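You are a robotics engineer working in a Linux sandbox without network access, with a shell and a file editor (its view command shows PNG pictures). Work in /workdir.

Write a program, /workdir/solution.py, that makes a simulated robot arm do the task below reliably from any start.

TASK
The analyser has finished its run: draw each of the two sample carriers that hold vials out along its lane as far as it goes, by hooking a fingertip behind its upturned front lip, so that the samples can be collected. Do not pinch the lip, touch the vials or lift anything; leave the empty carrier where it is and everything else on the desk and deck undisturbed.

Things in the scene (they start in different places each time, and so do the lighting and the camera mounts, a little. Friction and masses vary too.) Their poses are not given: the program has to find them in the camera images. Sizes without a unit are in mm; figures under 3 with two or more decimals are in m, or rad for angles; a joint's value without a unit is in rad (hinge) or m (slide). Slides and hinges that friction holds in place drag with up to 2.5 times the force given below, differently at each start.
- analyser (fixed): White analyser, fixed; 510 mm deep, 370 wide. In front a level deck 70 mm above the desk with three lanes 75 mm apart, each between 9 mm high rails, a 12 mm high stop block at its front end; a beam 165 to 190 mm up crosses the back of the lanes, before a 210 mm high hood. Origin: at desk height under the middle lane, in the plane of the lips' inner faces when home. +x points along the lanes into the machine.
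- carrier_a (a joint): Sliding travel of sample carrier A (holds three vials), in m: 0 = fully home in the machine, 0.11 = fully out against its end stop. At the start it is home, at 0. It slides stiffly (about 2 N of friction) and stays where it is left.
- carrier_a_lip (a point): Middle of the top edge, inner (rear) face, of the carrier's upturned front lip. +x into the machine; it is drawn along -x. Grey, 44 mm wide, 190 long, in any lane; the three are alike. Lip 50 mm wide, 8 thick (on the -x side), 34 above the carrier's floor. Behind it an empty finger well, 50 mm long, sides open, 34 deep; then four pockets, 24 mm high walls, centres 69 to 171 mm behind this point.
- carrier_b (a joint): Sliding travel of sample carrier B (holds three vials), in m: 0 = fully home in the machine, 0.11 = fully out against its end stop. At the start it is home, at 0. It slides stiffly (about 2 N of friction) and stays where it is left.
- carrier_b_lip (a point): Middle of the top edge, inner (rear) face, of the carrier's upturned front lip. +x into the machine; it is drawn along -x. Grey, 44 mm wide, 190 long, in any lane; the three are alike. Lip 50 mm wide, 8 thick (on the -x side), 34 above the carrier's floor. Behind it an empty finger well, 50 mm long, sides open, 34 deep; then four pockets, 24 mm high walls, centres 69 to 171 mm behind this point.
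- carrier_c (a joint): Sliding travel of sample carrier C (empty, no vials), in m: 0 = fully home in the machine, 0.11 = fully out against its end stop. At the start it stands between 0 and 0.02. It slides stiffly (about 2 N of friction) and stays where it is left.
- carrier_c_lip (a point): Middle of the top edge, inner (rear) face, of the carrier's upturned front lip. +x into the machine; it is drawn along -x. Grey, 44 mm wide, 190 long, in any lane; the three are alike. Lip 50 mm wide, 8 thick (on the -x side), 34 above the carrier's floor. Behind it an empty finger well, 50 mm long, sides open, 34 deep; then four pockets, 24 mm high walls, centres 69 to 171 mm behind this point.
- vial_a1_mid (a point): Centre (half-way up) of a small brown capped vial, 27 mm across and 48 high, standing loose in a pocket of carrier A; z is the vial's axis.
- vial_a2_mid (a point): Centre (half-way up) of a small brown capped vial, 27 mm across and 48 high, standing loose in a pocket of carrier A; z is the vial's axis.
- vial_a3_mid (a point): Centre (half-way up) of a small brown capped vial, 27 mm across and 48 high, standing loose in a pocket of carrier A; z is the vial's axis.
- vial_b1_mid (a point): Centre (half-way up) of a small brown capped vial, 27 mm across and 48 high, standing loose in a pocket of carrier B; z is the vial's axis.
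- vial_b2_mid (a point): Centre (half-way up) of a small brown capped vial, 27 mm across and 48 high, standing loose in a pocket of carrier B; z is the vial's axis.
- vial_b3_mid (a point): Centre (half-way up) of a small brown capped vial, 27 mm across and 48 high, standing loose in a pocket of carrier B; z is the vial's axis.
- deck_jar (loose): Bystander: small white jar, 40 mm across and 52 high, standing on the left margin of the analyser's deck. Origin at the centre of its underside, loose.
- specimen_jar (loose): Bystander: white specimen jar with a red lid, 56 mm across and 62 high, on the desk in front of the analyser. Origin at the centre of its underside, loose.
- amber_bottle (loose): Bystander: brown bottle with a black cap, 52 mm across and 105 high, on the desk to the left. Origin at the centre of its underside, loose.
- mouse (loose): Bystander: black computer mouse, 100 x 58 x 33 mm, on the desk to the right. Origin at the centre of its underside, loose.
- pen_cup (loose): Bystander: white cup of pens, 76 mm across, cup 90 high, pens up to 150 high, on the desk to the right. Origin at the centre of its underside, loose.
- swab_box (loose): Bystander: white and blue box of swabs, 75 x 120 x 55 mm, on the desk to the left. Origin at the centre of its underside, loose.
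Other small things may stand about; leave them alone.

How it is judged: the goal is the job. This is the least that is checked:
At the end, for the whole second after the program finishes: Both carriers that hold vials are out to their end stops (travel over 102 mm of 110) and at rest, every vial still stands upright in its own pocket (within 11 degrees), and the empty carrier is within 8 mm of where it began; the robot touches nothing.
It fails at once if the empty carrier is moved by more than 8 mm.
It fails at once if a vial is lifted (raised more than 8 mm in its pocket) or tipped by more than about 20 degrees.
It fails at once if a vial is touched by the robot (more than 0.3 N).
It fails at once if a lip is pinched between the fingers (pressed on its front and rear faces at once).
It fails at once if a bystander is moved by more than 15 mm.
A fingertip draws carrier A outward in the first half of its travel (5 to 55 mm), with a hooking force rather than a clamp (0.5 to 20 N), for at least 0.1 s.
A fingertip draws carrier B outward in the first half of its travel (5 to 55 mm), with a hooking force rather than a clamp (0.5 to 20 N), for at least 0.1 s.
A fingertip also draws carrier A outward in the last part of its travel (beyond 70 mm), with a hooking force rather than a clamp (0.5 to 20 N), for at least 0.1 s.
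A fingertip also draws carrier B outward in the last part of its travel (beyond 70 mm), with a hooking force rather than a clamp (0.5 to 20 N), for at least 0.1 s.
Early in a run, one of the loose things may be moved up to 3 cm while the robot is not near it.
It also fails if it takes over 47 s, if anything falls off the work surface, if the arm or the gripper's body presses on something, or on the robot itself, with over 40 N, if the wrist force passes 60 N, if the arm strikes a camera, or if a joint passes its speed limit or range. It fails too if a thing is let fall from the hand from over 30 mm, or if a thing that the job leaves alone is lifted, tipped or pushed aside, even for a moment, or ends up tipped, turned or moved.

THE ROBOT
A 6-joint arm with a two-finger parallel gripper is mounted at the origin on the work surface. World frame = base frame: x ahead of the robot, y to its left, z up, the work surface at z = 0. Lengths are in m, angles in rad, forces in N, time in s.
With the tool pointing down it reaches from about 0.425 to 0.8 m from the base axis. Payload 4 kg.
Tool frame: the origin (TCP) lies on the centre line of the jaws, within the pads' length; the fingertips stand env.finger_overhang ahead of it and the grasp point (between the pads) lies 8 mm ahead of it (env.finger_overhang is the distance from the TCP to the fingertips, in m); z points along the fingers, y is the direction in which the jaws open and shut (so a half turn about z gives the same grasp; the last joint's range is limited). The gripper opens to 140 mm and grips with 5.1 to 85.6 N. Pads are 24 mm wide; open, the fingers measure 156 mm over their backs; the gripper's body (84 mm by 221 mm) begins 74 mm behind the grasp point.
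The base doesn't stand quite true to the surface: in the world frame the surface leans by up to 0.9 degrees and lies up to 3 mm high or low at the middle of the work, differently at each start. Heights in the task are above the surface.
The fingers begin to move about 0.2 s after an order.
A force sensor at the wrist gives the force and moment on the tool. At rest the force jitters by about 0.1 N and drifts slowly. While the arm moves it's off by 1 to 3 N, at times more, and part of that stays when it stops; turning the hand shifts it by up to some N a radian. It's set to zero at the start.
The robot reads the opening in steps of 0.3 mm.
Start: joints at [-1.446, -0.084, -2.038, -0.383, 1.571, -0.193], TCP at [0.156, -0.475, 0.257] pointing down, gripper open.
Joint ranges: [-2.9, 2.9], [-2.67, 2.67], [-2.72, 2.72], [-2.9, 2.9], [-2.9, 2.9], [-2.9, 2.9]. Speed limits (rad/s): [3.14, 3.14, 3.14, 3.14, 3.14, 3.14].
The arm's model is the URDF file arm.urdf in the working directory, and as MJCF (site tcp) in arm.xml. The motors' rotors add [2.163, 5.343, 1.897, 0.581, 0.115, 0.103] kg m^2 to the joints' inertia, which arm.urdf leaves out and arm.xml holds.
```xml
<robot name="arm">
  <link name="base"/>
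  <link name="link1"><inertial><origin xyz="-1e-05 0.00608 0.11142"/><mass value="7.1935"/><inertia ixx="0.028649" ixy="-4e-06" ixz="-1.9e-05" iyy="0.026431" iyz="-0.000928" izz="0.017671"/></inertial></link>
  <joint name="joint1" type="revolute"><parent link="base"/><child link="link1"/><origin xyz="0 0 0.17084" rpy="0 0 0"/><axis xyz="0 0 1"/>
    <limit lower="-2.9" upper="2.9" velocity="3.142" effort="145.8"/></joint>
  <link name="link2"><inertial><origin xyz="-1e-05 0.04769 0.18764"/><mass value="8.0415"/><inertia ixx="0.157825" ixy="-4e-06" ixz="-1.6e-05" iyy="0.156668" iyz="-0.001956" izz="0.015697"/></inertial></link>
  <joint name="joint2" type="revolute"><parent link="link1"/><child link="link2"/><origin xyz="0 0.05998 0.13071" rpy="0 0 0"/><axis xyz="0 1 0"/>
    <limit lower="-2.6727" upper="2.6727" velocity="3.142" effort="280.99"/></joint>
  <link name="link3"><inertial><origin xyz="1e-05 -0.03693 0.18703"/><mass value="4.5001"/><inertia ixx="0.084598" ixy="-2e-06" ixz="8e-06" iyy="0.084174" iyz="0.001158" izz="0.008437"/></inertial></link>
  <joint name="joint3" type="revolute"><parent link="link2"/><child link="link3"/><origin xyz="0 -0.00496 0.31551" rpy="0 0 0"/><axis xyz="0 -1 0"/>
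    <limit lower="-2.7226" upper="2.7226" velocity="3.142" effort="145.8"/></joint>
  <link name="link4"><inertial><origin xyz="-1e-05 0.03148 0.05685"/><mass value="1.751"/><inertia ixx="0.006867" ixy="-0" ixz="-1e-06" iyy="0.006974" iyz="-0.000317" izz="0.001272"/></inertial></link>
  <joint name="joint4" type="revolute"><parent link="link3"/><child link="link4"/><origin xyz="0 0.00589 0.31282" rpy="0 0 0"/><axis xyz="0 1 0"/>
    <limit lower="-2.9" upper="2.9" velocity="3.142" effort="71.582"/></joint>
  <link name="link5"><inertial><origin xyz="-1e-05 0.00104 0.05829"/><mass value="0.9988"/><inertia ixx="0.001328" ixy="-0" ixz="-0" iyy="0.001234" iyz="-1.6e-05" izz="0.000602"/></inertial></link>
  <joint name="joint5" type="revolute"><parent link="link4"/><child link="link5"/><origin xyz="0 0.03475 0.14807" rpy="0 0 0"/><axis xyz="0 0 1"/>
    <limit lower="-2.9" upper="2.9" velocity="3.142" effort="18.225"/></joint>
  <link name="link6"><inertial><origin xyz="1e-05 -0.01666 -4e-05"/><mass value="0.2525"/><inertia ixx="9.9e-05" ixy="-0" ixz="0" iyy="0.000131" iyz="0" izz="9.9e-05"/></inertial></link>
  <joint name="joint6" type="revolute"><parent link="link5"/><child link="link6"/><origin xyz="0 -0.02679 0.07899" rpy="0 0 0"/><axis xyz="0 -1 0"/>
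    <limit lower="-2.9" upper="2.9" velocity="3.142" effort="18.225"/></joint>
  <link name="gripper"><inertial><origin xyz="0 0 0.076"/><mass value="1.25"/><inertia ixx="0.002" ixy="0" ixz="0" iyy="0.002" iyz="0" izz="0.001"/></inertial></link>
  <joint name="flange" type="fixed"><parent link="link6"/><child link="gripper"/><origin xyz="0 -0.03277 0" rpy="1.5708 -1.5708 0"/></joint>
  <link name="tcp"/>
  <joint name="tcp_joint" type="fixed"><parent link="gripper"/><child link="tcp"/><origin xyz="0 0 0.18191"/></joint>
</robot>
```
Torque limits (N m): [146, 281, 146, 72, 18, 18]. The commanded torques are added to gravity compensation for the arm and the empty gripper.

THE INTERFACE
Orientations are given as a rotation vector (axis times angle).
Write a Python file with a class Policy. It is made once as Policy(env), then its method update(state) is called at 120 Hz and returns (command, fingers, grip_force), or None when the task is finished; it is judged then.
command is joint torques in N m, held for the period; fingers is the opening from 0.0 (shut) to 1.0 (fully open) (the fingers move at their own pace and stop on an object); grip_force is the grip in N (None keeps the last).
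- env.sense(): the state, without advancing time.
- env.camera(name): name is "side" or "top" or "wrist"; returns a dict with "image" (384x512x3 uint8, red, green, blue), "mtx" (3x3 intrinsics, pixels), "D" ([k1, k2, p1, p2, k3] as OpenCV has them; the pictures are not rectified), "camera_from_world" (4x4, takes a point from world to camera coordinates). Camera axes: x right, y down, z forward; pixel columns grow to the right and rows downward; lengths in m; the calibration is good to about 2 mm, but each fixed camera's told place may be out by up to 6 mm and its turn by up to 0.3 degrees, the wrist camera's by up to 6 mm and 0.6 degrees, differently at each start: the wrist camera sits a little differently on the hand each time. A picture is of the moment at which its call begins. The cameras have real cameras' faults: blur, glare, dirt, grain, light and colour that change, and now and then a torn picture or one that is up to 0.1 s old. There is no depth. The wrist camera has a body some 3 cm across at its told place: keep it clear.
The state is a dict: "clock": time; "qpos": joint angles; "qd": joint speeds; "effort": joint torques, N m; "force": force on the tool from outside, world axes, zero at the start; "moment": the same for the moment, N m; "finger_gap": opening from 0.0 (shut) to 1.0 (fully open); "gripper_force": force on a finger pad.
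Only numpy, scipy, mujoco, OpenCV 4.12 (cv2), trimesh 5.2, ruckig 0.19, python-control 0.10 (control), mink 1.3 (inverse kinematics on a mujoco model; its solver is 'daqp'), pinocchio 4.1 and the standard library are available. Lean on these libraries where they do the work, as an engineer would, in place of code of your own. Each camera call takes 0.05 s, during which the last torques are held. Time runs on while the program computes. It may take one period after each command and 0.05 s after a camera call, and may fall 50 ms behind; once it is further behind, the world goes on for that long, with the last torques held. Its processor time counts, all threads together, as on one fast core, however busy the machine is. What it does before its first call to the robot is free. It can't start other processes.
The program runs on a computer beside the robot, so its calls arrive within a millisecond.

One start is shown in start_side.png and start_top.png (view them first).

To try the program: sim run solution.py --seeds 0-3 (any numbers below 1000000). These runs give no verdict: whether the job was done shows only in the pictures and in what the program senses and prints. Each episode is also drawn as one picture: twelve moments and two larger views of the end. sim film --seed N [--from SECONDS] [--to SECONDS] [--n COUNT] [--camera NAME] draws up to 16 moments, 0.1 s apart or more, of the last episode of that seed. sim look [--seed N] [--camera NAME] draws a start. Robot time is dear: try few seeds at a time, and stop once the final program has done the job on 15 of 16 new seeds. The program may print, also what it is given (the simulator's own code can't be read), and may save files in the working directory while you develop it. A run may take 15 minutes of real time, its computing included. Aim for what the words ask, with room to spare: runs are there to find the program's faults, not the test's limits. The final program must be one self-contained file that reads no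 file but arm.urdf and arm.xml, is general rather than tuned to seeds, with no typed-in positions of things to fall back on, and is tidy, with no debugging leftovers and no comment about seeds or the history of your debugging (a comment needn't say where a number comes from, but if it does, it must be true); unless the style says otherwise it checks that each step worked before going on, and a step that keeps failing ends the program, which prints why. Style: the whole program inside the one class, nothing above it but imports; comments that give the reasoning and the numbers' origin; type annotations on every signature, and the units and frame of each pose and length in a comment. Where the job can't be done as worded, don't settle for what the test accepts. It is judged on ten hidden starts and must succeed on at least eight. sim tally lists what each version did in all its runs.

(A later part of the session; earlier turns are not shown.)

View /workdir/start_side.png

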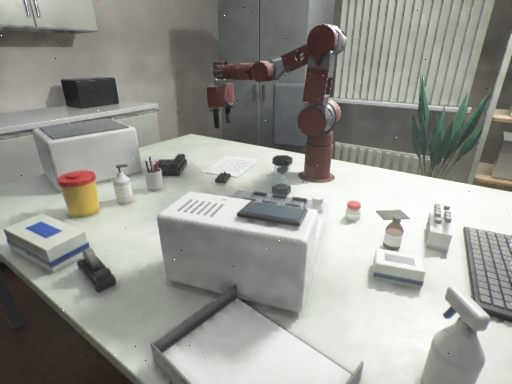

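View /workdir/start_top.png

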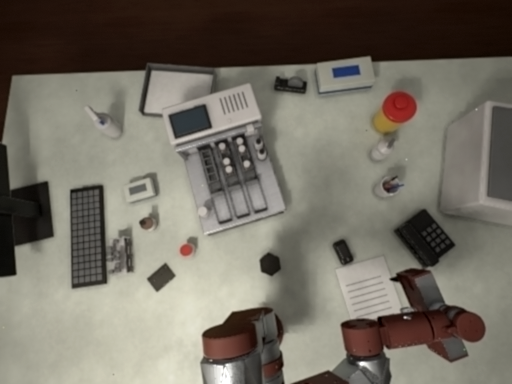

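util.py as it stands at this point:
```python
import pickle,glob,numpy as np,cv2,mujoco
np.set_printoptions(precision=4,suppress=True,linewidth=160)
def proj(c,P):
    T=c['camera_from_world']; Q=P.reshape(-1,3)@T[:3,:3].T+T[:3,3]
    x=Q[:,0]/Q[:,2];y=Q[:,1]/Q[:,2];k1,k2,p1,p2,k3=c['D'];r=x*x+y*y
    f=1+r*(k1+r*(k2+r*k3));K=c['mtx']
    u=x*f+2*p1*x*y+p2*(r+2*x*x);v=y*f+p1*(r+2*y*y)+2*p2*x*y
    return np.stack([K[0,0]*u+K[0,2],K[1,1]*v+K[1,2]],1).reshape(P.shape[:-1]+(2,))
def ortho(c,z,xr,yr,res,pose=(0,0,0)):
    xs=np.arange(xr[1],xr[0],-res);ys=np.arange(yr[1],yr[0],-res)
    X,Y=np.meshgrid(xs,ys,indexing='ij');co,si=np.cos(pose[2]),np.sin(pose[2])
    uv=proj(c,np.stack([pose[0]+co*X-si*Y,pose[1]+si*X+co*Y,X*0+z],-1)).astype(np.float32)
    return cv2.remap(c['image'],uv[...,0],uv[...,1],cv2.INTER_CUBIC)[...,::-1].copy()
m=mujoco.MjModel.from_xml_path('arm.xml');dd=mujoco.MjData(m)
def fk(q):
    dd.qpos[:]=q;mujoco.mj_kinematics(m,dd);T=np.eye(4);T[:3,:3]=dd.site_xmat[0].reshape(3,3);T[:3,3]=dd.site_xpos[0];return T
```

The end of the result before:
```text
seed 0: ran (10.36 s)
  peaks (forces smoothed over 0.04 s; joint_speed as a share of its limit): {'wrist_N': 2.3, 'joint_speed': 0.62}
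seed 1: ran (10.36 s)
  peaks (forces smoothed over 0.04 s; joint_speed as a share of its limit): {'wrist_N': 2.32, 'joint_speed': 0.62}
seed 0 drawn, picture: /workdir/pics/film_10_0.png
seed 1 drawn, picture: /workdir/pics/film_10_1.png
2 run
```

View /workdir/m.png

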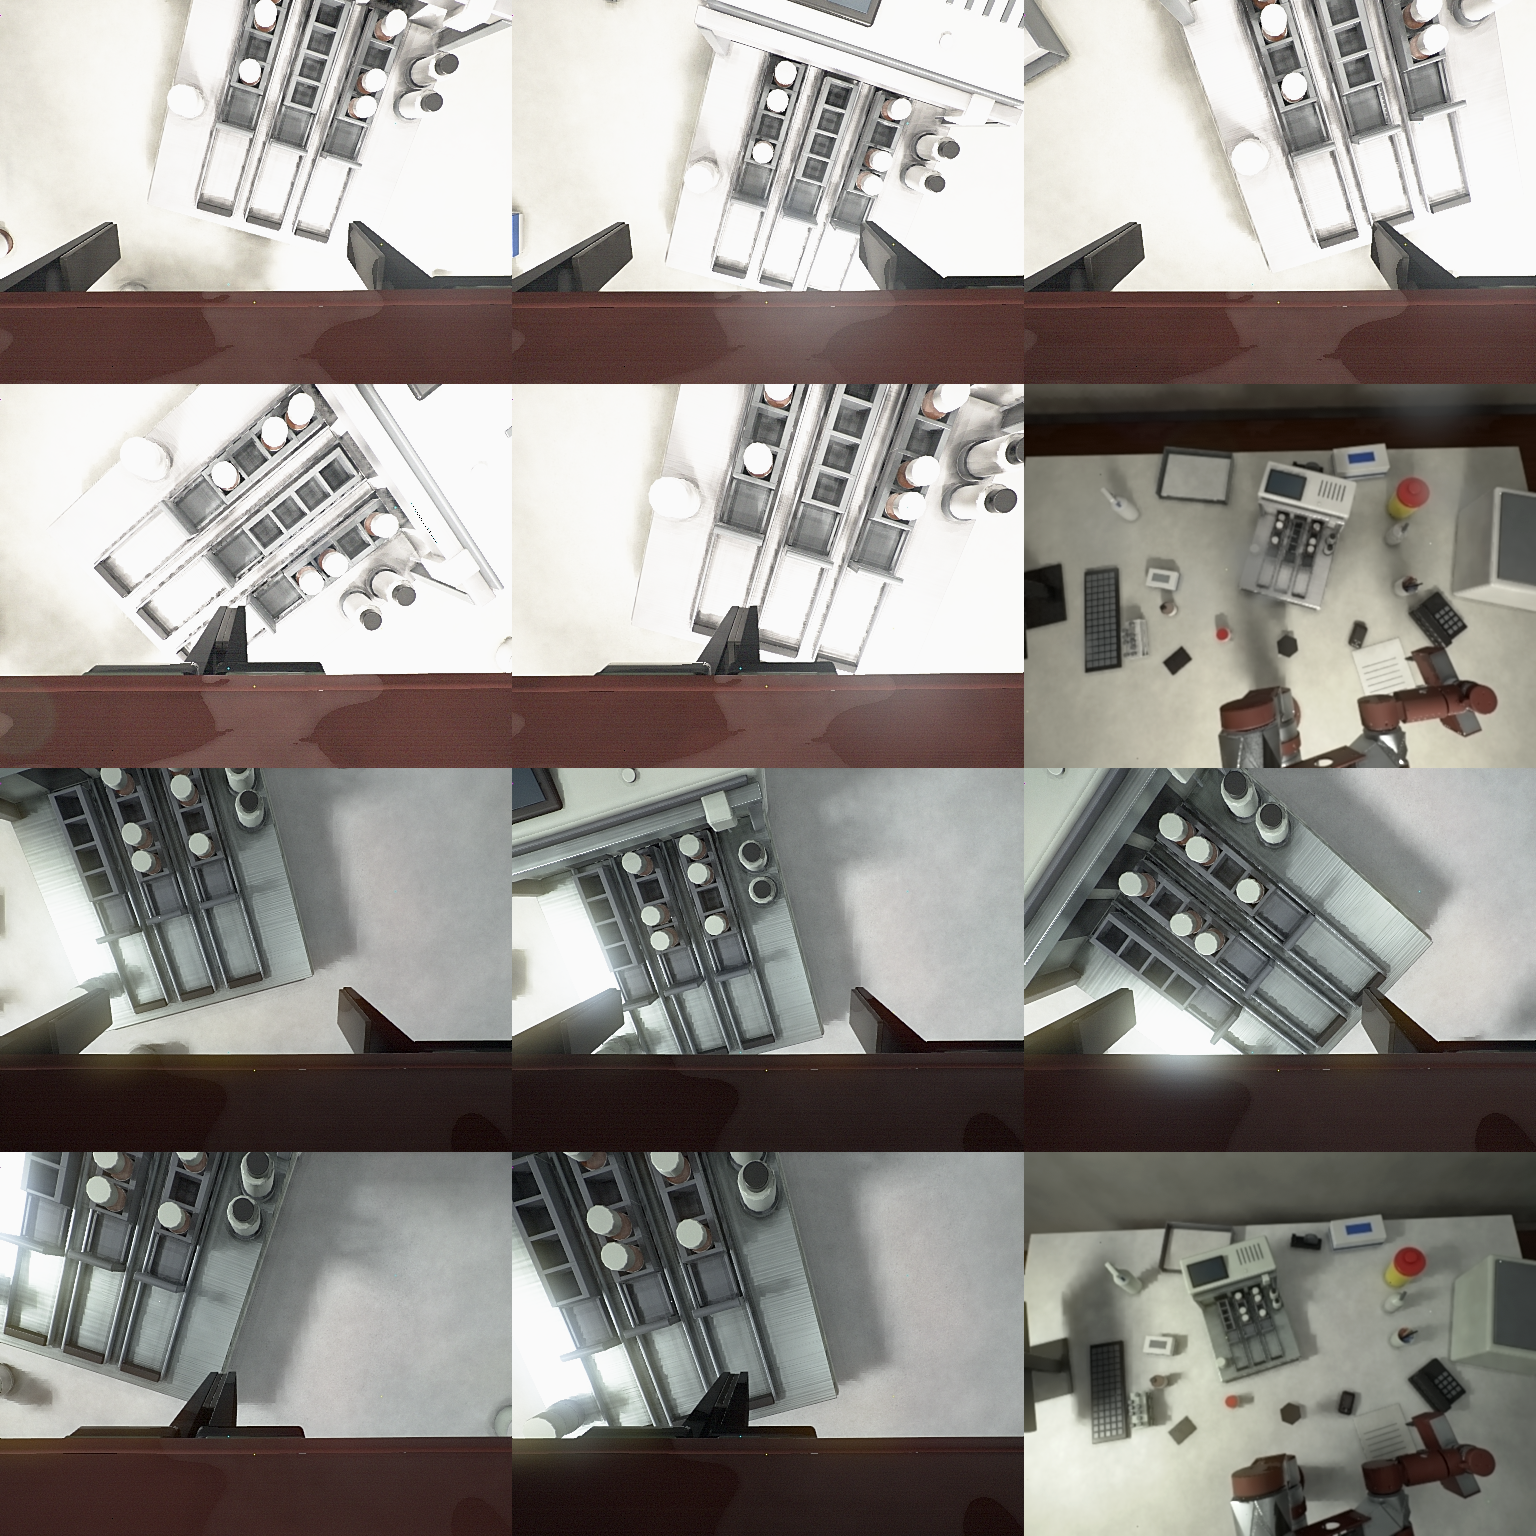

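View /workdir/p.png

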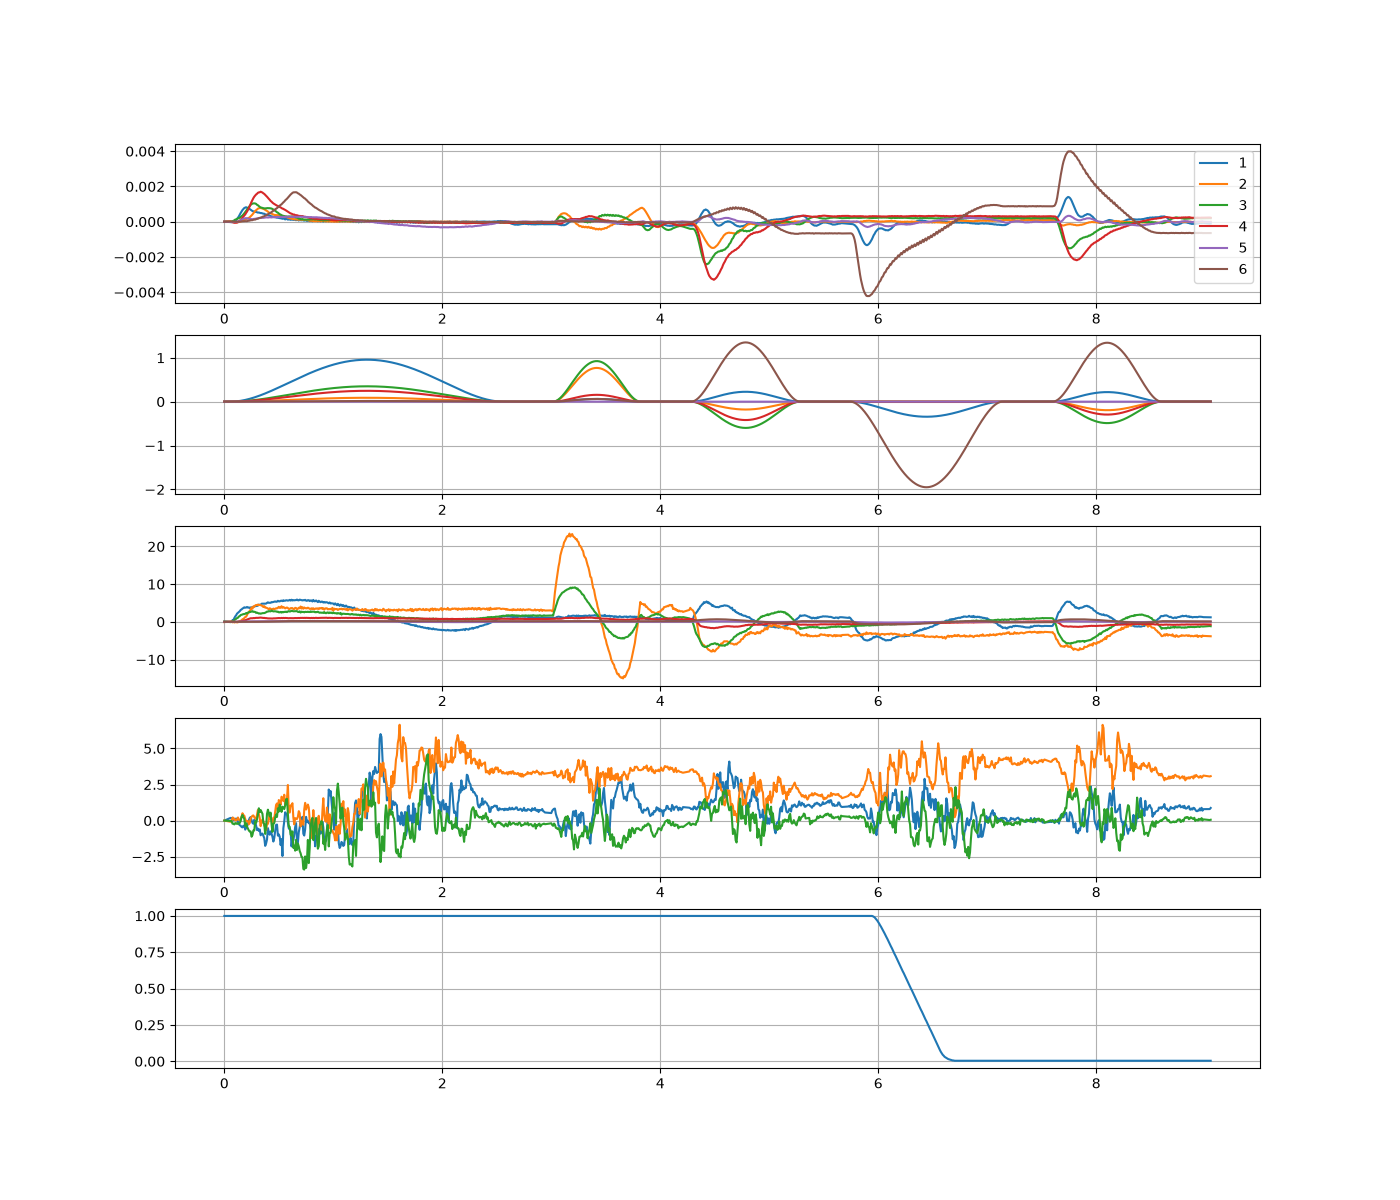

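```bash
cd /workdir; cat > meas.py <<'E'
from util import *
from scipy.optimize import least_squares
from scipy.spatial.transform import Rotation as Rot
def ringscore(g,r):
    g=cv2.GaussianBlur(g.astype(np.float32),(0,0),1.0)
    gx=cv2.Sobel(g,-1,1,0)/8;gy=cv2.Sobel(g,-1,0,1)/8;n=np.hypot(gx,gy)+6
    k=int(r+4);Y,X=np.mgrid[-k:k+1,-k:k+1];R=np.hypot(X,Y)+1e-9;w=np.exp(-.5*((R-r)/1.)**2);w/=w.sum()
    return cv2.filter2D(gx/n,-1,-w*X/R)+cv2.filter2D(gy/n,-1,-w*Y/R)
out=[]
for f in sorted(glob.glob('data/e*')):
    d=pickle.load(open(f,'rb'));row=[]
    for q,gap,c in d['views']+[(0,0,d['top'])]:
        o=ortho(c,.124,(.5,.85),(-.2,.2),.001);g=o[...,0]
        for r in (11,12,13,14): print(r,round(float(ringscore(g,r).max()),2),end='; ')
        s=ringscore(g,12.5);P=[]
        for i in range(8):
            _,v,_,(u,w)=cv2.minMaxLoc(s);cv2.circle(s,(u,w),22,0,-1);P.append((round(.85-w*.001,3),round(.2-u*.001,3),round(v,2)));cv2.circle(o,(u,w),2,(0,0,255) if i<6 else (255,0,0),-1)
        print();print(sorted(P[:6]),P[6:]);row.append(o)
    out+= [np.hstack(row[:3]),np.hstack(row[3:])]
cv2.imwrite('m.png',np.vstack(out))
E
python meas.py
```

View /workdir/m.png

```text
11 0.53; 12 0.67; 13 0.79; 14 0.73; 
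[(0.648, -0.148, 0.67), (0.68, -0.158, 0.66), (0.69, -0.004, 0.75), (0.746, -0.177, 0.67), (0.755, -0.023, 0.66), (0.757, -0.053, 0.45)] [(0.757, -0.127, 0.39), (0.758, 0.016, 0.37)]
11 0.55; 12 0.73; 13 0.81; 14 0.76; 
[(0.648, -0.148, 0.56), (0.679, -0.159, 0.59), (0.69, -0.004, 0.76), (0.745, -0.178, 0.71), (0.755, -0.023, 0.77), (0.788, -0.033, 0.78)] [(0.771, -0.089, 0.35), (0.796, -0.11, 0.33)]
11 0.63; 12 0.71; 13 0.78; 14 0.7; 
[(0.649, -0.147, 0.61), (0.652, -0.193, 0.39), (0.679, -0.149, 0.55), (0.691, -0.002, 0.77), (0.707, -0.104, 0.41), (0.756, -0.021, 0.67)] [(0.608, -0.076, 0.37), (0.789, 0.015, 0.36)]
11 0.5; 12 0.64; 13 0.73; 14 0.77; 
[(0.649, -0.151, 0.59), (0.681, -0.16, 0.58), (0.691, -0.007, 0.69), (0.746, -0.18, 0.59), (0.756, -0.026, 0.67), (0.789, -0.035, 0.65)] [(0.575, -0.124, 0.46), (0.543, -0.148, 0.39)]
11 0.57; 12 0.68; 13 0.77; 14 0.68; 
[(0.648, -0.149, 0.56), (0.68, -0.159, 0.58), (0.691, -0.005, 0.75), (0.741, -0.084, 0.42), (0.741, -0.049, 0.44), (0.742, -0.172, 0.6)] [(0.751, -0.023, 0.42), (0.542, 0.043, 0.4)]
11 0.63; 12 0.66; 13 0.68; 14 0.69; 
[(0.656, -0.148, 0.66), (0.689, -0.157, 0.65), (0.699, -0.004, 0.63), (0.753, -0.177, 0.58), (0.764, -0.024, 0.67), (0.798, -0.034, 0.62)] [(0.796, -0.18, 0.42), (0.809, -0.147, 0.37)]
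11 0.63; 12 0.74; 13 0.77; 14 0.66; 
[(0.557, 0.159, 0.37), (0.664, 0.131, 0.76), (0.684, 0.058, 0.78), (0.696, 0.14, 0.76), (0.749, 0.077, 0.75), (0.76, 0.158, 0.59)] [(0.528, 0.013, 0.37), (0.636, 0.039, 0.36)]
11 0.64; 12 0.79; 13 0.76; 14 0.65; 
[(0.665, 0.13, 0.78), (0.685, 0.058, 0.79), (0.697, 0.14, 0.78), (0.75, 0.077, 0.77), (0.762, 0.158, 0.77), (0.783, 0.085, 0.77)] [(0.537, 0.185, 0.41), (0.539, 0.014, 0.39)]
11 0.6; 12 0.77; 13 0.77; 14 0.68; 
[(0.668, 0.132, 0.77), (0.688, 0.059, 0.79), (0.7, 0.141, 0.78), (0.752, 0.078, 0.78), (0.765, 0.16, 0.77), (0.786, 0.087, 0.76)] [(0.816, 0.053, 0.4), (0.762, 0.015, 0.39)]
11 0.61; 12 0.77; 13 0.75; 14 0.63; 
[(0.519, 0.069, 0.38), (0.54, -0.135, 0.41), (0.584, 0.084, 0.41), (0.663, 0.128, 0.78), (0.683, 0.055, 0.77), (0.695, 0.137, 0.45)] [(0.641, 0.03, 0.37), (0.537, 0.006, 0.36)]
11 0.64; 12 0.77; 13 0.76; 14 0.67; 
[(0.517, 0.075, 0.42), (0.54, -0.005, 0.39), (0.665, 0.13, 0.78), (0.685, 0.058, 0.77), (0.697, 0.14, 0.77), (0.748, 0.077, 0.47)] [(0.562, 0.02, 0.37), (0.567, 0.138, 0.36)]
11 0.61; 12 0.64; 13 0.66; 14 0.66; 
[(0.662, 0.135, 0.65), (0.681, 0.063, 0.65), (0.695, 0.145, 0.64), (0.746, 0.081, 0.62), (0.76, 0.163, 0.63), (0.78, 0.09, 0.63)] [(0.709, 0.007, 0.47), (0.752, 0.019, 0.46)]
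```

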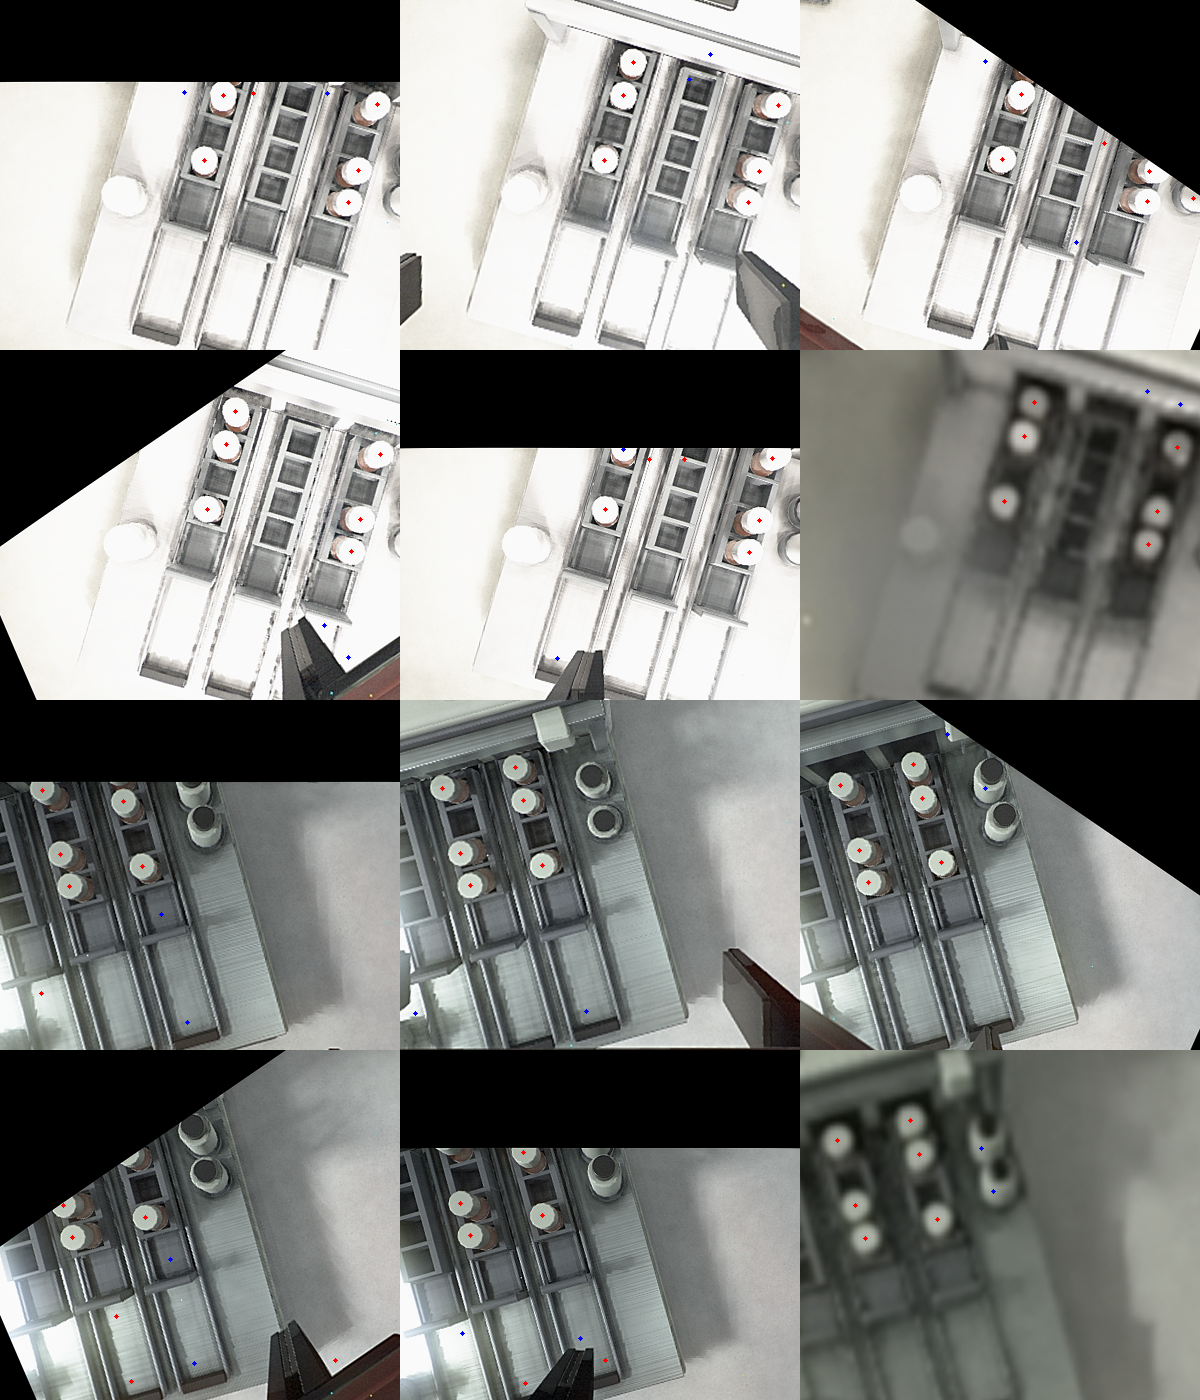

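```bash
cd /workdir; cat > solution.py <<'E'
import itertools
from collections import deque
from typing import Any, Generator, NamedTuple, Optional

import cv2
import mink
import mujoco
import numpy as np
import ruckig
from scipy.optimize import least_squares
from scipy.spatial.transform import Rotation


class Policy:
    """Draws out the two loaded carriers, using the shut fingers as one hook.

    The grey lips hardly show against the deck, but the white vial caps do, and
    they stand on a known grid of pockets.  So the caps tell both which carriers
    are loaded and where their lips are.  Shut fingers cannot pinch a lip.

    Units are m, rad, N and s unless noted.  Frames:
      world: the robot's base frame.
      rack:  the analyser's axes (+x into the machine, z up), with its origin
             midway between the two loaded carriers' home lip points, at the
             height of the cap tops.
    A rack pose is (x, y, z, yaw) in the world.  A hand pose is the TCP's world
    position followed by the world rotation vector that turns it from DOWN.

    The steps are generators; each yield lets one control period pass.
    """

    class Failure(Exception):
        """A step's check did not pass."""

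    class Rack(NamedTuple):
        pose: np.ndarray    # rack pose, world
        lanes: np.ndarray   # y of the two loaded lanes, rack frame, m
        caps: np.ndarray    # home centres of the caps found, n x 3, rack frame, m

    # From the task description; lengths in m.
    DT = 1 / 120
    LANE_PITCH = 0.075
    POCKETS = np.linspace(0.069, 0.171, 4)      # centres, behind the lip
    STROKE = 0.110
    PAD_WIDTH = 0.024
    LIP_BELOW_CAPS = 0.048 - 0.034              # vial height less lip height
    STOP_TOP = 0.070 + 0.012                    # above the desk: deck and stop block

    # Measured in rectified camera pictures; m.
    CAP_TOP = 0.124                             # above the desk
    CAP_RADIUS = 0.0125
    STOP_X = -0.125                             # middle of a stop block, rack frame
    MIN_CAP_SCORE = 0.45                        # caps score 0.55 to 0.8, clutter up to about 0.45

    # Fingers down, camera on the machine's side, jaws across the lane.  The
    # body's 221 mm side then lies across the lanes, well short of the beam.
    DOWN = Rotation.from_rotvec([np.pi, 0, 0])

    # Heights of the fingertips and the finger's place in the well; rack frame, m.
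    LOOK_Z = 0.170                              # clears the hood; all the caps are in view
    HOVER_Z = 0.025                             # clears the caps and the deck jar
    HOOK_Z = -LIP_BELOW_CAPS - 0.019            # 19 mm of lip engaged, 15 mm over the floor
    WELL_X = 0.023                              # pad 11 mm from the lip, 20 mm from a vial

    # Force limits, N.  The carriers drag with up to 5 N, the sensor is off by up
    # to 3 N in motion, and the hooking force has to stay under 20 N.
    BUMP_FORCE = 6.0
    JAM_FORCE = 13.0
    STOP_FORCE = 4.0                            # on top of the drag; felt at a creep
    ATTEMPTS = 3

    def __init__(self, env: Any) -> None:
        cv2.setNumThreads(1)
        self.env = env
        self.model = mujoco.MjModel.from_xml_path("arm.xml")
        self.model.opt.gravity[:] = 0           # the robot compensates gravity itself
        self.data = mujoco.MjData(self.model)
        self.reference = mink.Configuration(self.model)
        self.tcp_task = mink.FrameTask("tcp", "site", position_cost=1.0, orientation_cost=1.0)
        self.ik_limits = [mink.ConfigurationLimit(self.model)]
        self.pose = np.zeros(6)                 # commanded hand pose, world
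        self.speed = np.zeros(6)                # commanded joint speeds, rad/s
        self.accel = np.zeros(6)                # commanded joint accelerations, rad/s^2
        self.error_sum = np.zeros(6)            # integral of the joint error, rad s
        self.forces: deque = deque(maxlen=6)    # last 50 ms of wrist force, world axes, N
        self.mount_error = np.zeros(6)          # wrist camera, own frame: shift (m), turn (rad)
        self.overview: dict = {}                # the top camera's picture
        self.state: dict = {}
        self.job = self._job()

    def update(self, state: dict) -> Optional[tuple[np.ndarray, float, float]]:
        self.state = state
        self.forces.append(state["force"])
        try:
            next(self.job)
        except StopIteration:
            return None
        except self.Failure as failure:
            print(f"Stopped: {failure}")
            return None
        return self._torques(), 0.0, 20.0       # fingers shut throughout, with a light grip

    # ------------------------------------------------------------------ the job

    def _job(self) -> Generator:
        self.reference.update(self.state["qpos"])
        tcp = self.reference.get_transform_frame_to_world("tcp", "site")
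        turn = Rotation.from_matrix(tcp.rotation().as_matrix()) * self.DOWN.inv()
        self.pose = np.r_[tcp.translation(), turn.as_rotvec()]

        rack = yield from self._retry(self._find_roughly)
        rack = yield from self._retry(self._survey, rack)
        if self.state["finger_gap"] > 0.02:     # 3 mm
            raise self.Failure("the fingers did not shut")

        travels = np.zeros(2)                   # m; loaded carriers start at home
        for _ in range(self.ATTEMPTS):
            # The job needs 102 mm; 105 leaves room for the camera's error.
            for lane, travel in zip(rack.lanes, travels):
                if travel < 0.105:
                    yield from self._draw(rack, lane, travel)
            travels = yield from self._retry(self._measure_travels, rack)
            print(f"Carriers seen {travels[0] * 1e3:.0f} and {travels[1] * 1e3:.0f} mm out")
            if travels.min() >= 0.105:
                return
        raise self.Failure("a carrier would not come out to its end stop")

    def _retry(self, step: Any, *args: Any) -> Generator:
        """Runs a looking step until its checks pass, and returns its result."""
        for _ in range(self.ATTEMPTS):
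            try:
                return (yield from step(*args))
            except self.Failure as failure:
                print(f"Check failed: {failure}")
        raise self.Failure(f"{step.__name__} failed {self.ATTEMPTS} times")

    def _find_roughly(self) -> Generator:
        """Returns the rack as the top camera sees it, good to some 15 mm."""
        self.overview = yield from self._photograph("top")
        # A 1.1 m square (world, m) that takes in the arm's reach ahead of it.
        peaks = self._cap_peaks(self.overview, np.array([0.6, 0.0, self.CAP_TOP]), 0.55, 0.002)
        yield
        return self._match_pockets(peaks, min_caps=4)

    def _survey(self, rough: Rack) -> Generator:
        """Returns the rack as measured by the wrist camera.

        The camera's mount error (up to 6 mm and 0.6 degrees) would use up most
        of the room in the well.  It turns with the hand while the caps stay put,
        so views with the hand turned 0.8 rad either way tell the two apart.
        """
        middle = np.array([self.POCKETS.mean(), 0.0, 0.0])      # rack frame, m
        pictures, peaks = [], []
        for turn in (-0.8, 0.0, 0.8):
            picture = yield from self._look_at(rough, middle, turn)
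            pictures.append(picture)
            peaks.append(self._cap_peaks(picture, self._to_world(rough.pose, middle), 0.16, 0.001))
        yield
        rack = self._match_pockets(peaks[1], min_caps=5)
        yield
        return self._fit_views(rack, pictures, peaks)

    def _draw(self, rack: Rack, lane: float, travel: float) -> Generator:
        """Hooks the carrier at y = lane, now `travel` out (rack frame, m), and draws it."""
        well = self.WELL_X - travel
        yield from self._move(self._hand_pose(rack, well, lane, self.HOVER_Z), 0.3)
        yield from self._wait(0.25)
        bumped = yield from self._move(self._hand_pose(rack, well, lane, self.HOOK_Z), 0.05,
                                       self.BUMP_FORCE)
        if bumped:
            print("The finger met something on its way into the well")
        else:
            yield from self._pull(rack, lane, travel)
        x = self._to_rack(rack.pose, self.pose[:3])[0]
        yield from self._move(self._hand_pose(rack, x, lane, self.HOVER_Z), 0.1)

    def _pull(self, rack: Rack, lane: float, travel: float) -> Generator:
        """From inside the well, draws the lip to the stop and lets go; as for _draw."""
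        touch = self.PAD_WIDTH / 2              # the TCP's x behind the lip when they touch
        end = touch - self.STROKE
        yield from self._wait(0.2)
        # The last 8 mm are at a creep, so that the stop does not jolt the vials.
        creep_from = min(end + 0.008, touch - travel + 0.005)
        jammed = yield from self._move(self._hand_pose(rack, creep_from, lane, self.HOOK_Z), 0.045,
                                       self.JAM_FORCE)
        if jammed:
            print("The carrier jammed short of its stop")
        else:
            stopped = yield from self._move(self._hand_pose(rack, end - 0.008, lane, self.HOOK_Z),
                                            0.008, self.STOP_FORCE)
            if not stopped:
                print("The end stop was not felt")
        # Back 8 mm into the well, so that the finger does not rub the lip as it rises.
        x = self._to_rack(rack.pose, self.pose[:3])[0]
        yield from self._move(self._hand_pose(rack, x + 0.008, lane, self.HOOK_Z), 0.04)

    def _measure_travels(self, rack: Rack) -> Generator:
        """Returns how far out each loaded carrier is (m), from where its caps are now."""
        middle = np.array([self.POCKETS.mean() - self.STROKE / 2, 0.0, 0.0])    # rack frame, m
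        picture = yield from self._look_at(rack, middle, 0.0)
        picture = self._remounted(picture, self.mount_error)
        peaks = self._cap_peaks(picture, self._to_world(rack.pose, middle), 0.18, 0.001)
        seen = self._to_rack(rack.pose, peaks[:, :3])
        candidates = np.arange(-0.005, self.STROKE + 0.010, 0.0005)
        travels = []
        for lane in rack.lanes:
            caps = rack.caps[np.isclose(rack.caps[:, 1], lane)]
            drawn = caps - candidates[:, None, None] * [1, 0, 0]
            misses = self._nearest(drawn, seen)[0]
            best = np.argmin((np.minimum(misses, 0.005) ** 2).sum(axis=1))
            if (misses[best] < 0.005).sum() < 2:
                raise self.Failure("a carrier's caps are not in sight")
            travels.append(candidates[best])
        return np.array(travels)

    # ------------------------------------------------------------------- seeing

    def _look_at(self, rack: Rack, point: np.ndarray, turn: float) -> Generator:
        """Returns a wrist picture from above point (rack frame, m), hand turned by turn (rad)."""
        # In the tool frame the camera sits at x = 65 mm, y = 21 mm, by its calibration.
        x, y, _ = point - Rotation.from_rotvec([0, 0, turn]).apply(self.DOWN.apply([0.065, 0.021, 0]))
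        yield from self._move(self._hand_pose(rack, x, y, self.LOOK_Z, turn), 0.4)
        return (yield from self._photograph("wrist"))

    def _photograph(self, name: str) -> Generator:
        """Returns a camera's picture, reduced to blue, where brown glass is darkest."""
        yield from self._wait(0.25)             # a picture may be 0.1 s old
        frames = []
        for _ in range(3):
            picture = self.env.camera(name)
            frames.append(picture["image"][..., 2])
            yield
        a, b, c = frames                        # their median drops a torn one
        return {**picture, "image": np.maximum(np.minimum(a, b), np.minimum(np.maximum(a, b), c))}

    @staticmethod
    def _remounted(picture: dict, error: np.ndarray) -> dict:
        """The picture with its camera pose corrected by error (as self.mount_error)."""
        correction = np.eye(4)
        correction[:3, :3] = cv2.Rodrigues(error[3:])[0]
        correction[:3, 3] = error[:3]
        return {**picture, "camera_from_world": correction @ picture["camera_from_world"]}

    @staticmethod
    def _project(picture: dict, points: np.ndarray) -> np.ndarray:
        """Pixels (n x 2) of points (n x 3, world, m)."""
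        pose = picture["camera_from_world"]
        pixels, _ = cv2.projectPoints(points @ pose[:3, :3].T + pose[:3, 3], np.zeros(3),
                                      np.zeros(3), picture["mtx"], picture["D"])
        return pixels[:, 0]

    def _cap_peaks(self, picture: dict, centre: np.ndarray, half: float, step: float) -> np.ndarray:
        """Cap-like discs as rows of (x, y, z, score), world, m.

        Searches a level square about centre (world, m), 2 * half across, at
        `step` m per cell.  The score is how well the brightness gradients round
        a cap-sized ring point inward, which depends little on the exposure.
        """
        size = round(2 * half / step)
        world_from_cell = np.array([[step, 0, centre[0] - half], [0, step, centre[1] - half],
                                    [0, 0, centre[2]], [0, 0, 1]])
        ray_from_cell = picture["camera_from_world"][:3] @ world_from_cell
        maps = cv2.initUndistortRectifyMap(picture["mtx"], picture["D"], np.linalg.inv(ray_from_cell),
                                           np.eye(3), (size, size), cv2.CV_32FC1)
        plan = cv2.remap(picture["image"].astype(np.float32), *maps, cv2.INTER_CUBIC,
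                         borderMode=cv2.BORDER_REPLICATE)
        plan = cv2.GaussianBlur(plan, (0, 0), 0.001 / step)
        gx = cv2.Sobel(plan, -1, 1, 0, scale=0.001 / step / 8)      # grey levels per mm
        gy = cv2.Sobel(plan, -1, 0, 1, scale=0.001 / step / 8)
        strength = cv2.magnitude(gx, gy) + self._grain(step)

        reach = round(self.CAP_RADIUS / step) + 3
        ky, kx = np.mgrid[-reach:reach + 1, -reach:reach + 1]
        radius = np.maximum(np.hypot(kx, ky), 1)
        ring = np.exp(-0.5 * (radius - self.CAP_RADIUS / step) ** 2)
        ring /= ring.sum()
        score = (cv2.filter2D(gx / strength, -1, -ring * kx / radius)
                 + cv2.filter2D(gy / strength, -1, -ring * ky / radius))

        highest = cv2.dilate(score, np.ones((2 * reach + 1,) * 2, np.uint8))
        rows, cols = np.nonzero((score == highest) & (score > self.MIN_CAP_SCORE))
        points = np.c_[cols, rows, np.ones(len(rows))] @ world_from_cell[:3].T
        if len(points) < 2:
            raise self.Failure("no vial caps in sight")
        return np.c_[points, score[rows, cols]]

    @staticmethod
    def _grain(step: float) -> float:
        return 6.0 if step < 0.0015 else 3.0

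    def _match_pockets(self, peaks: np.ndarray, min_caps: int) -> Rack:
        """The two rows of pockets that best explain peaks (from _cap_peaks).

        Three vials in four pockets always include two that are at least two
        pockets apart; every such pair of peaks proposes a lane.
        """
        points, best, best_score = peaks[:, :3], None, 0.0
        for front, back in itertools.permutations(points, 2):
            along = back - front
            length = np.linalg.norm(along)
            # The machine faces the robot, so its lanes run away from the base.
            if along[:2] @ front[:2] < 0.5 * length * np.linalg.norm(front[:2]):
                continue
            for i, j in ((0, 2), (0, 3), (1, 3)):
                if abs(length - (self.POCKETS[j] - self.POCKETS[i])) > 0.006:
                    continue
                for lanes_apart in (-2, -1, 1, 2):
                    y = lanes_apart * self.LANE_PITCH / 2
                    pose = np.r_[front, np.arctan2(along[1], along[0])]
                    pose[:3] = self._to_world(pose, np.array([-self.POCKETS[i], y, 0]))
                    lanes = np.array([-abs(y), abs(y)])
                    grid = np.array([[[x, lane, 0] for x in self.POCKETS] for lane in lanes])
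                    misses, index = self._nearest(self._to_world(pose, grid), points)
                    filled = misses < 0.008
                    if filled.sum() < min_caps or filled.sum(axis=1).min() < 2:
                        continue
                    score = (peaks[index, 3] - 20 * misses)[filled].sum()   # 0.02 off per mm
                    score += 0.3 * self._stop_contrast(pose, lanes)
                    if score > best_score:
                        best, best_score = self.Rack(pose, lanes, grid[filled]), score
        if best is None:
            raise self.Failure("no two rows of vial caps in sight")
        return best

    def _stop_contrast(self, pose: np.ndarray, lanes: np.ndarray) -> float:
        """How dark (0 to 1) the stop blocks look from above, if the rack had this pose.

        It settles which pocket is the first, should the caps leave that open.
        The blocks are sought 12 mm either way, for the top camera's error.
        """
        offsets = np.arange(-0.024, 0.025, 0.004)       # along the lane, m
        points = [[self.STOP_X + x, lane, self.STOP_TOP - self.CAP_TOP] for x in offsets for lane in lanes]
        pixels = self._project(self.overview, self._to_world(pose, np.array(points))).astype(np.float32)
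        grey = cv2.remap(self.overview["image"], pixels[None], None, cv2.INTER_LINEAR)
        grey = grey.reshape(len(offsets), -1).mean(axis=1) + 1
        return float(np.clip(1 - grey[3:-3] / np.minimum(grey[:-6], grey[6:]), 0, 1).max())

    def _fit_views(self, rack: Rack, pictures: list[dict], peaks: list[np.ndarray]) -> Rack:
        """Fits the rack pose and the camera's mount error to the caps in all the views."""
        sightings = []
        for picture, found in zip(pictures, peaks):
            # The mount error shifts the caps by up to 8 mm between neighbouring views.
            misses, index = self._nearest(self._to_world(rack.pose, rack.caps), found[:, :3])
            seen = misses < 0.012
            if seen.sum() < 3:
                raise self.Failure("too few caps in one of the wrist views")
            sightings.append((picture, rack.caps[seen], self._project(picture, found[index[seen], :3])))

        def residuals(guess: np.ndarray) -> np.ndarray:
            """guess is the rack pose, then the mount error.  A pixel is about 1 mm here."""
            misfit = [self._project(self._remounted(picture, guess[4:]), self._to_world(guess[:4], caps))
                      - pixels for picture, caps, pixels in sightings]
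            # Priors, scaled to the stated errors of the desk's height and of the mount.
            return np.r_[np.concatenate(misfit).ravel(), (guess[2] - self.CAP_TOP) / 0.002,
                         guess[4:7] / 0.004, guess[7:] / 0.006]

        fit = least_squares(residuals, np.r_[rack.pose, np.zeros(6)], loss="soft_l1",
                            x_scale=0.005, ftol=1e-4, max_nfev=12)
        misfit = np.sqrt(np.mean(fit.fun[:-7] ** 2))
        if misfit > 2.5:
            raise self.Failure(f"the wrist views disagree by {misfit:.1f} pixels")
        self.mount_error = fit.x[4:]
        return rack._replace(pose=fit.x[:4])

    # ----------------------------------------------------------------- geometry

    @staticmethod
    def _nearest(points: np.ndarray, others: np.ndarray) -> tuple[np.ndarray, np.ndarray]:
        """For each point, the level distance (m) to the nearest of others, and its index."""
        distances = np.linalg.norm(points[..., None, :2] - others[:, :2], axis=-1)
        return distances.min(axis=-1), distances.argmin(axis=-1)

    @staticmethod
    def _to_world(pose: np.ndarray, points: np.ndarray) -> np.ndarray:
        """Takes points (m) from the frame of the rack at pose to the world."""
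        return points @ cv2.Rodrigues(np.array([0, 0, pose[3]]))[0].T + pose[:3]

    @staticmethod
    def _to_rack(pose: np.ndarray, points: np.ndarray) -> np.ndarray:
        """Takes points (m) from the world to the frame of the rack at pose."""
        return (points - pose[:3]) @ cv2.Rodrigues(np.array([0, 0, pose[3]]))[0]

    def _hand_pose(self, rack: Rack, x: float, y: float, z: float, turn: float = 0.0) -> np.ndarray:
        """Hand pose (world) for fingertips at x, y, z (rack frame, m), turned by turn (rad)."""
        tcp = self._to_world(rack.pose, np.array([x, y, z + self.env.finger_overhang]))
        return np.r_[tcp, 0, 0, rack.pose[3] + turn]

    # ------------------------------------------------------------------- moving

    def _wait(self, seconds: float) -> Generator:
        for _ in range(round(seconds / self.DT)):
            yield

    def _move(self, goal: np.ndarray, speed: float, force_limit: float = np.inf) -> Generator:
        """Moves straight to goal (a hand pose, world) at up to speed (m/s) on each axis.

        Brakes, and returns True, if the force against the motion grows by force_limit (N).
        """
        planner, plan, out = ruckig.Ruckig(6, self.DT), ruckig.InputParameter(6), ruckig.OutputParameter(6)
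        plan.current_position, plan.target_position = self.pose, goal
        plan.synchronization = ruckig.Synchronization.Phase
        plan.max_velocity = [speed] * 3 + [1.3] * 3     # the turn rate is 40 % of the joints' limit
        plan.max_acceleration = [1.0] * 3 + [4.0] * 3
        plan.max_jerk = [10.0] * 3 + [40.0] * 3
        heading = goal[:3] - self.pose[:3]
        heading /= max(np.linalg.norm(heading), 1e-9)
        start_force = np.mean(self.forces, axis=0)      # the sensor's zero wanders
        blocked, result = False, ruckig.Result.Working
        while result == ruckig.Result.Working:
            if not blocked and (start_force - np.mean(self.forces, axis=0)) @ heading > force_limit:
                blocked = True
                plan.control_interface = ruckig.ControlInterface.Velocity   # to its target of zero
            result = planner.update(plan, out)
            out.pass_to_input(plan)
            self._follow(np.array(out.new_position))
            yield
        self.speed, self.accel = np.zeros(6), np.zeros(6)
        tcp = self.reference.get_transform_frame_to_world("tcp", "site").translation()
        lag = np.abs(self.reference.q - self.state["qpos"]).max()
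        if np.linalg.norm(tcp - self.pose[:3]) > 0.002 or lag > 0.02:
            raise self.Failure("the arm did not reach its commanded pose")
        return blocked

    def _follow(self, pose: np.ndarray) -> None:
        """Advances the joint reference by one period, to pose (a hand pose, world)."""
        self.pose = pose
        rotation = mink.SO3.from_matrix((Rotation.from_rotvec(pose[3:]) * self.DOWN).as_matrix())
        self.tcp_task.set_target(mink.SE3.from_rotation_and_translation(rotation, pose[:3]))
        speed = mink.solve_ik(self.reference, [self.tcp_task], self.DT, "daqp", damping=1e-6,
                              limits=self.ik_limits)
        self.reference.integrate_inplace(speed, self.DT)
        self.speed, self.accel = speed, (speed - self.speed) / self.DT

    def _torques(self) -> np.ndarray:
        """Computed-torque PID, N m.  The integral takes up the joints' friction."""
        bandwidth = 25.0                        # rad/s; far below the 120 Hz control rate
        error = self.reference.q - self.state["qpos"]
        self.error_sum += error * self.DT
        self.data.qpos[:], self.data.qvel[:] = self.state["qpos"], self.speed
        self.data.qacc[:] = (self.accel + 1.8 * bandwidth * (self.speed - self.state["qd"])
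                             + bandwidth ** 2 * (error + 4.0 * self.error_sum))
        mujoco.mj_inverse(self.model, self.data)
        return self.data.qfrc_inverse.copy()
E
cat > off.py <<'E'
from util import *
import time
from solution import Policy
class E: finger_overhang=.019
def blue(c): return {**c,'image':c['image'][...,2].copy()}
p=Policy(E());o=[]
for f in sorted(glob.glob('data/[ge]*')):
    d=pickle.load(open(f,'rb'));p.overview=blue(d['top']);t=time.process_time()
    pk=p._cap_peaks(p.overview,np.array([.6,0,.124]),.55,.002);t1=time.process_time();r=p._match_pockets(pk,4)
    sh=[]
    for s in(-.034,0,.034):
        q=r.pose.copy();q[:3]=p._to_world(q,np.array([s,0,0]));sh.append(p._stop_contrast(q,r.lanes))
    print(r.pose,r.lanes,len(r.caps),np.sort(pk[:,3])[::-1].round(2),np.round(sh,2),round(t1-t,3),round(time.process_time()-t1,3))
    if 'views' in d:
        pics=[blue(d['views'][i][2]) for i in(2,1,3)];c=p._to_world(r.pose,np.array([.12,0,0]))
        pks=[p._cap_peaks(x,c,.16,.001) for x in pics];r=p._match_pockets(pks[1],5);t=time.process_time()
        try: r=p._fit_views(r,pics,pks)
        except p.Failure as e: print(e)
        print(' ',r.pose,p.mount_error,time.process_time()-t)
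        for z in (.082,.110):
          im=ortho(p._remounted(d['views'][0][2],p.mount_error),z+r.pose[2]-.124,(-.17,.13),(-.12,.12),.0005,r.pose[[0,1,3]])
          for x in (0,-.008,.05,-.125): cv2.line(im,(0,int((.13-x)/.0005)),(480,int((.13-x)/.0005)),(0,0,255))
          o.append(im)
cv2.imwrite('m.png',np.hstack(o))
E
python off.py
```

View /workdir/m.png

```text
[ 0.6121 -0.0557  0.124  -0.3029] [-0.075  0.075] 6 [0.78 0.77 0.75 0.74 0.74 0.69 0.54 0.53 0.53 0.51 0.51 0.5  0.5  0.49 0.49 0.47 0.46 0.46 0.46 0.45] [0.26 0.49 0.  ] 0.043 0.007
  [ 0.6066 -0.0566  0.124  -0.2868] [ 0.0002  0.0023  0.0004 -0.0047  0.0002  0.0005] 0.013756979999999919
[0.6054 0.0791 0.124  0.2783] [-0.0375  0.0375] 6 [0.76 0.75 0.75 0.75 0.75 0.73 0.58 0.57 0.56 0.55 0.49 0.48 0.45] [0.27 0.58 0.  ] 0.145 0.025
  [0.6116 0.0719 0.1238 0.2713] [-0.0034  0.0028  0.0012 -0.0013 -0.0018 -0.0012] 0.014062921999999922
[ 0.5782 -0.0657  0.124   0.0384] [-0.075  0.075] 6 [0.76 0.73 0.73 0.72 0.69 0.67 0.6  0.54 0.49 0.49 0.48 0.48 0.47 0.46 0.46 0.45 0.45] [0.19 0.45 0.  ] 0.154 0.018
[ 0.6023 -0.0139  0.124  -0.2311] [-0.0375  0.0375] 6 [0.7  0.7  0.68 0.67 0.65 0.59 0.54 0.5  0.49 0.48 0.47 0.45 0.45] [0.32 0.69 0.  ] 0.145 0.004
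[0.6054 0.0791 0.124  0.2783] [-0.0375  0.0375] 6 [0.76 0.75 0.75 0.75 0.75 0.73 0.58 0.57 0.56 0.55 0.49 0.48 0.45] [0.27 0.58 0.  ] 0.036 0.005
[ 0.6121 -0.0557  0.124  -0.3029] [-0.075  0.075] 6 [0.78 0.77 0.75 0.74 0.74 0.69 0.54 0.53 0.53 0.51 0.51 0.5  0.5  0.49 0.49 0.47 0.46 0.46 0.46 0.45] [0.26 0.49 0.  ] 0.037 0.007
[ 0.6082 -0.0349  0.124  -0.245 ] [-0.0375  0.0375] 6 [0.7  0.7  0.69 0.68 0.66 0.66 0.52 0.49 0.48 0.48 0.46 0.46] [0.24 0.73 0.  ] 0.035 0.004
[ 0.6009 -0.0054  0.124  -0.0588] [-0.0375  0.0375] 6 [0.77 0.76 0.75 0.73 0.72 0.7  0.57 0.52 0.52 0.51 0.51 0.51 0.49 0.49 0.49 0.49 0.49 0.48 0.47 0.47 0.46 0.45 0.45] [0.26 0.68 0.  ] 0.036 0.008
[ 0.6165  0.1104  0.124  -0.1391] [-0.0375  0.0375] 6 [0.81 0.81 0.8  0.79 0.79 0.76 0.68 0.63 0.58 0.57 0.56 0.52 0.52 0.51 0.51 0.51 0.5  0.49 0.49 0.49 0.48 0.48 0.47 0.46 0.45] [0.28 0.45 0.  ] 0.036 0.01
[ 0.598   0.0556  0.124  -0.1556] [-0.0375  0.0375] 6 [0.77 0.75 0.73 0.72 0.7  0.7  0.56 0.5  0.5  0.49 0.49 0.49 0.46 0.46 0.46 0.45 0.45] [0.38 0.76 0.  ] 0.037 0.006
```

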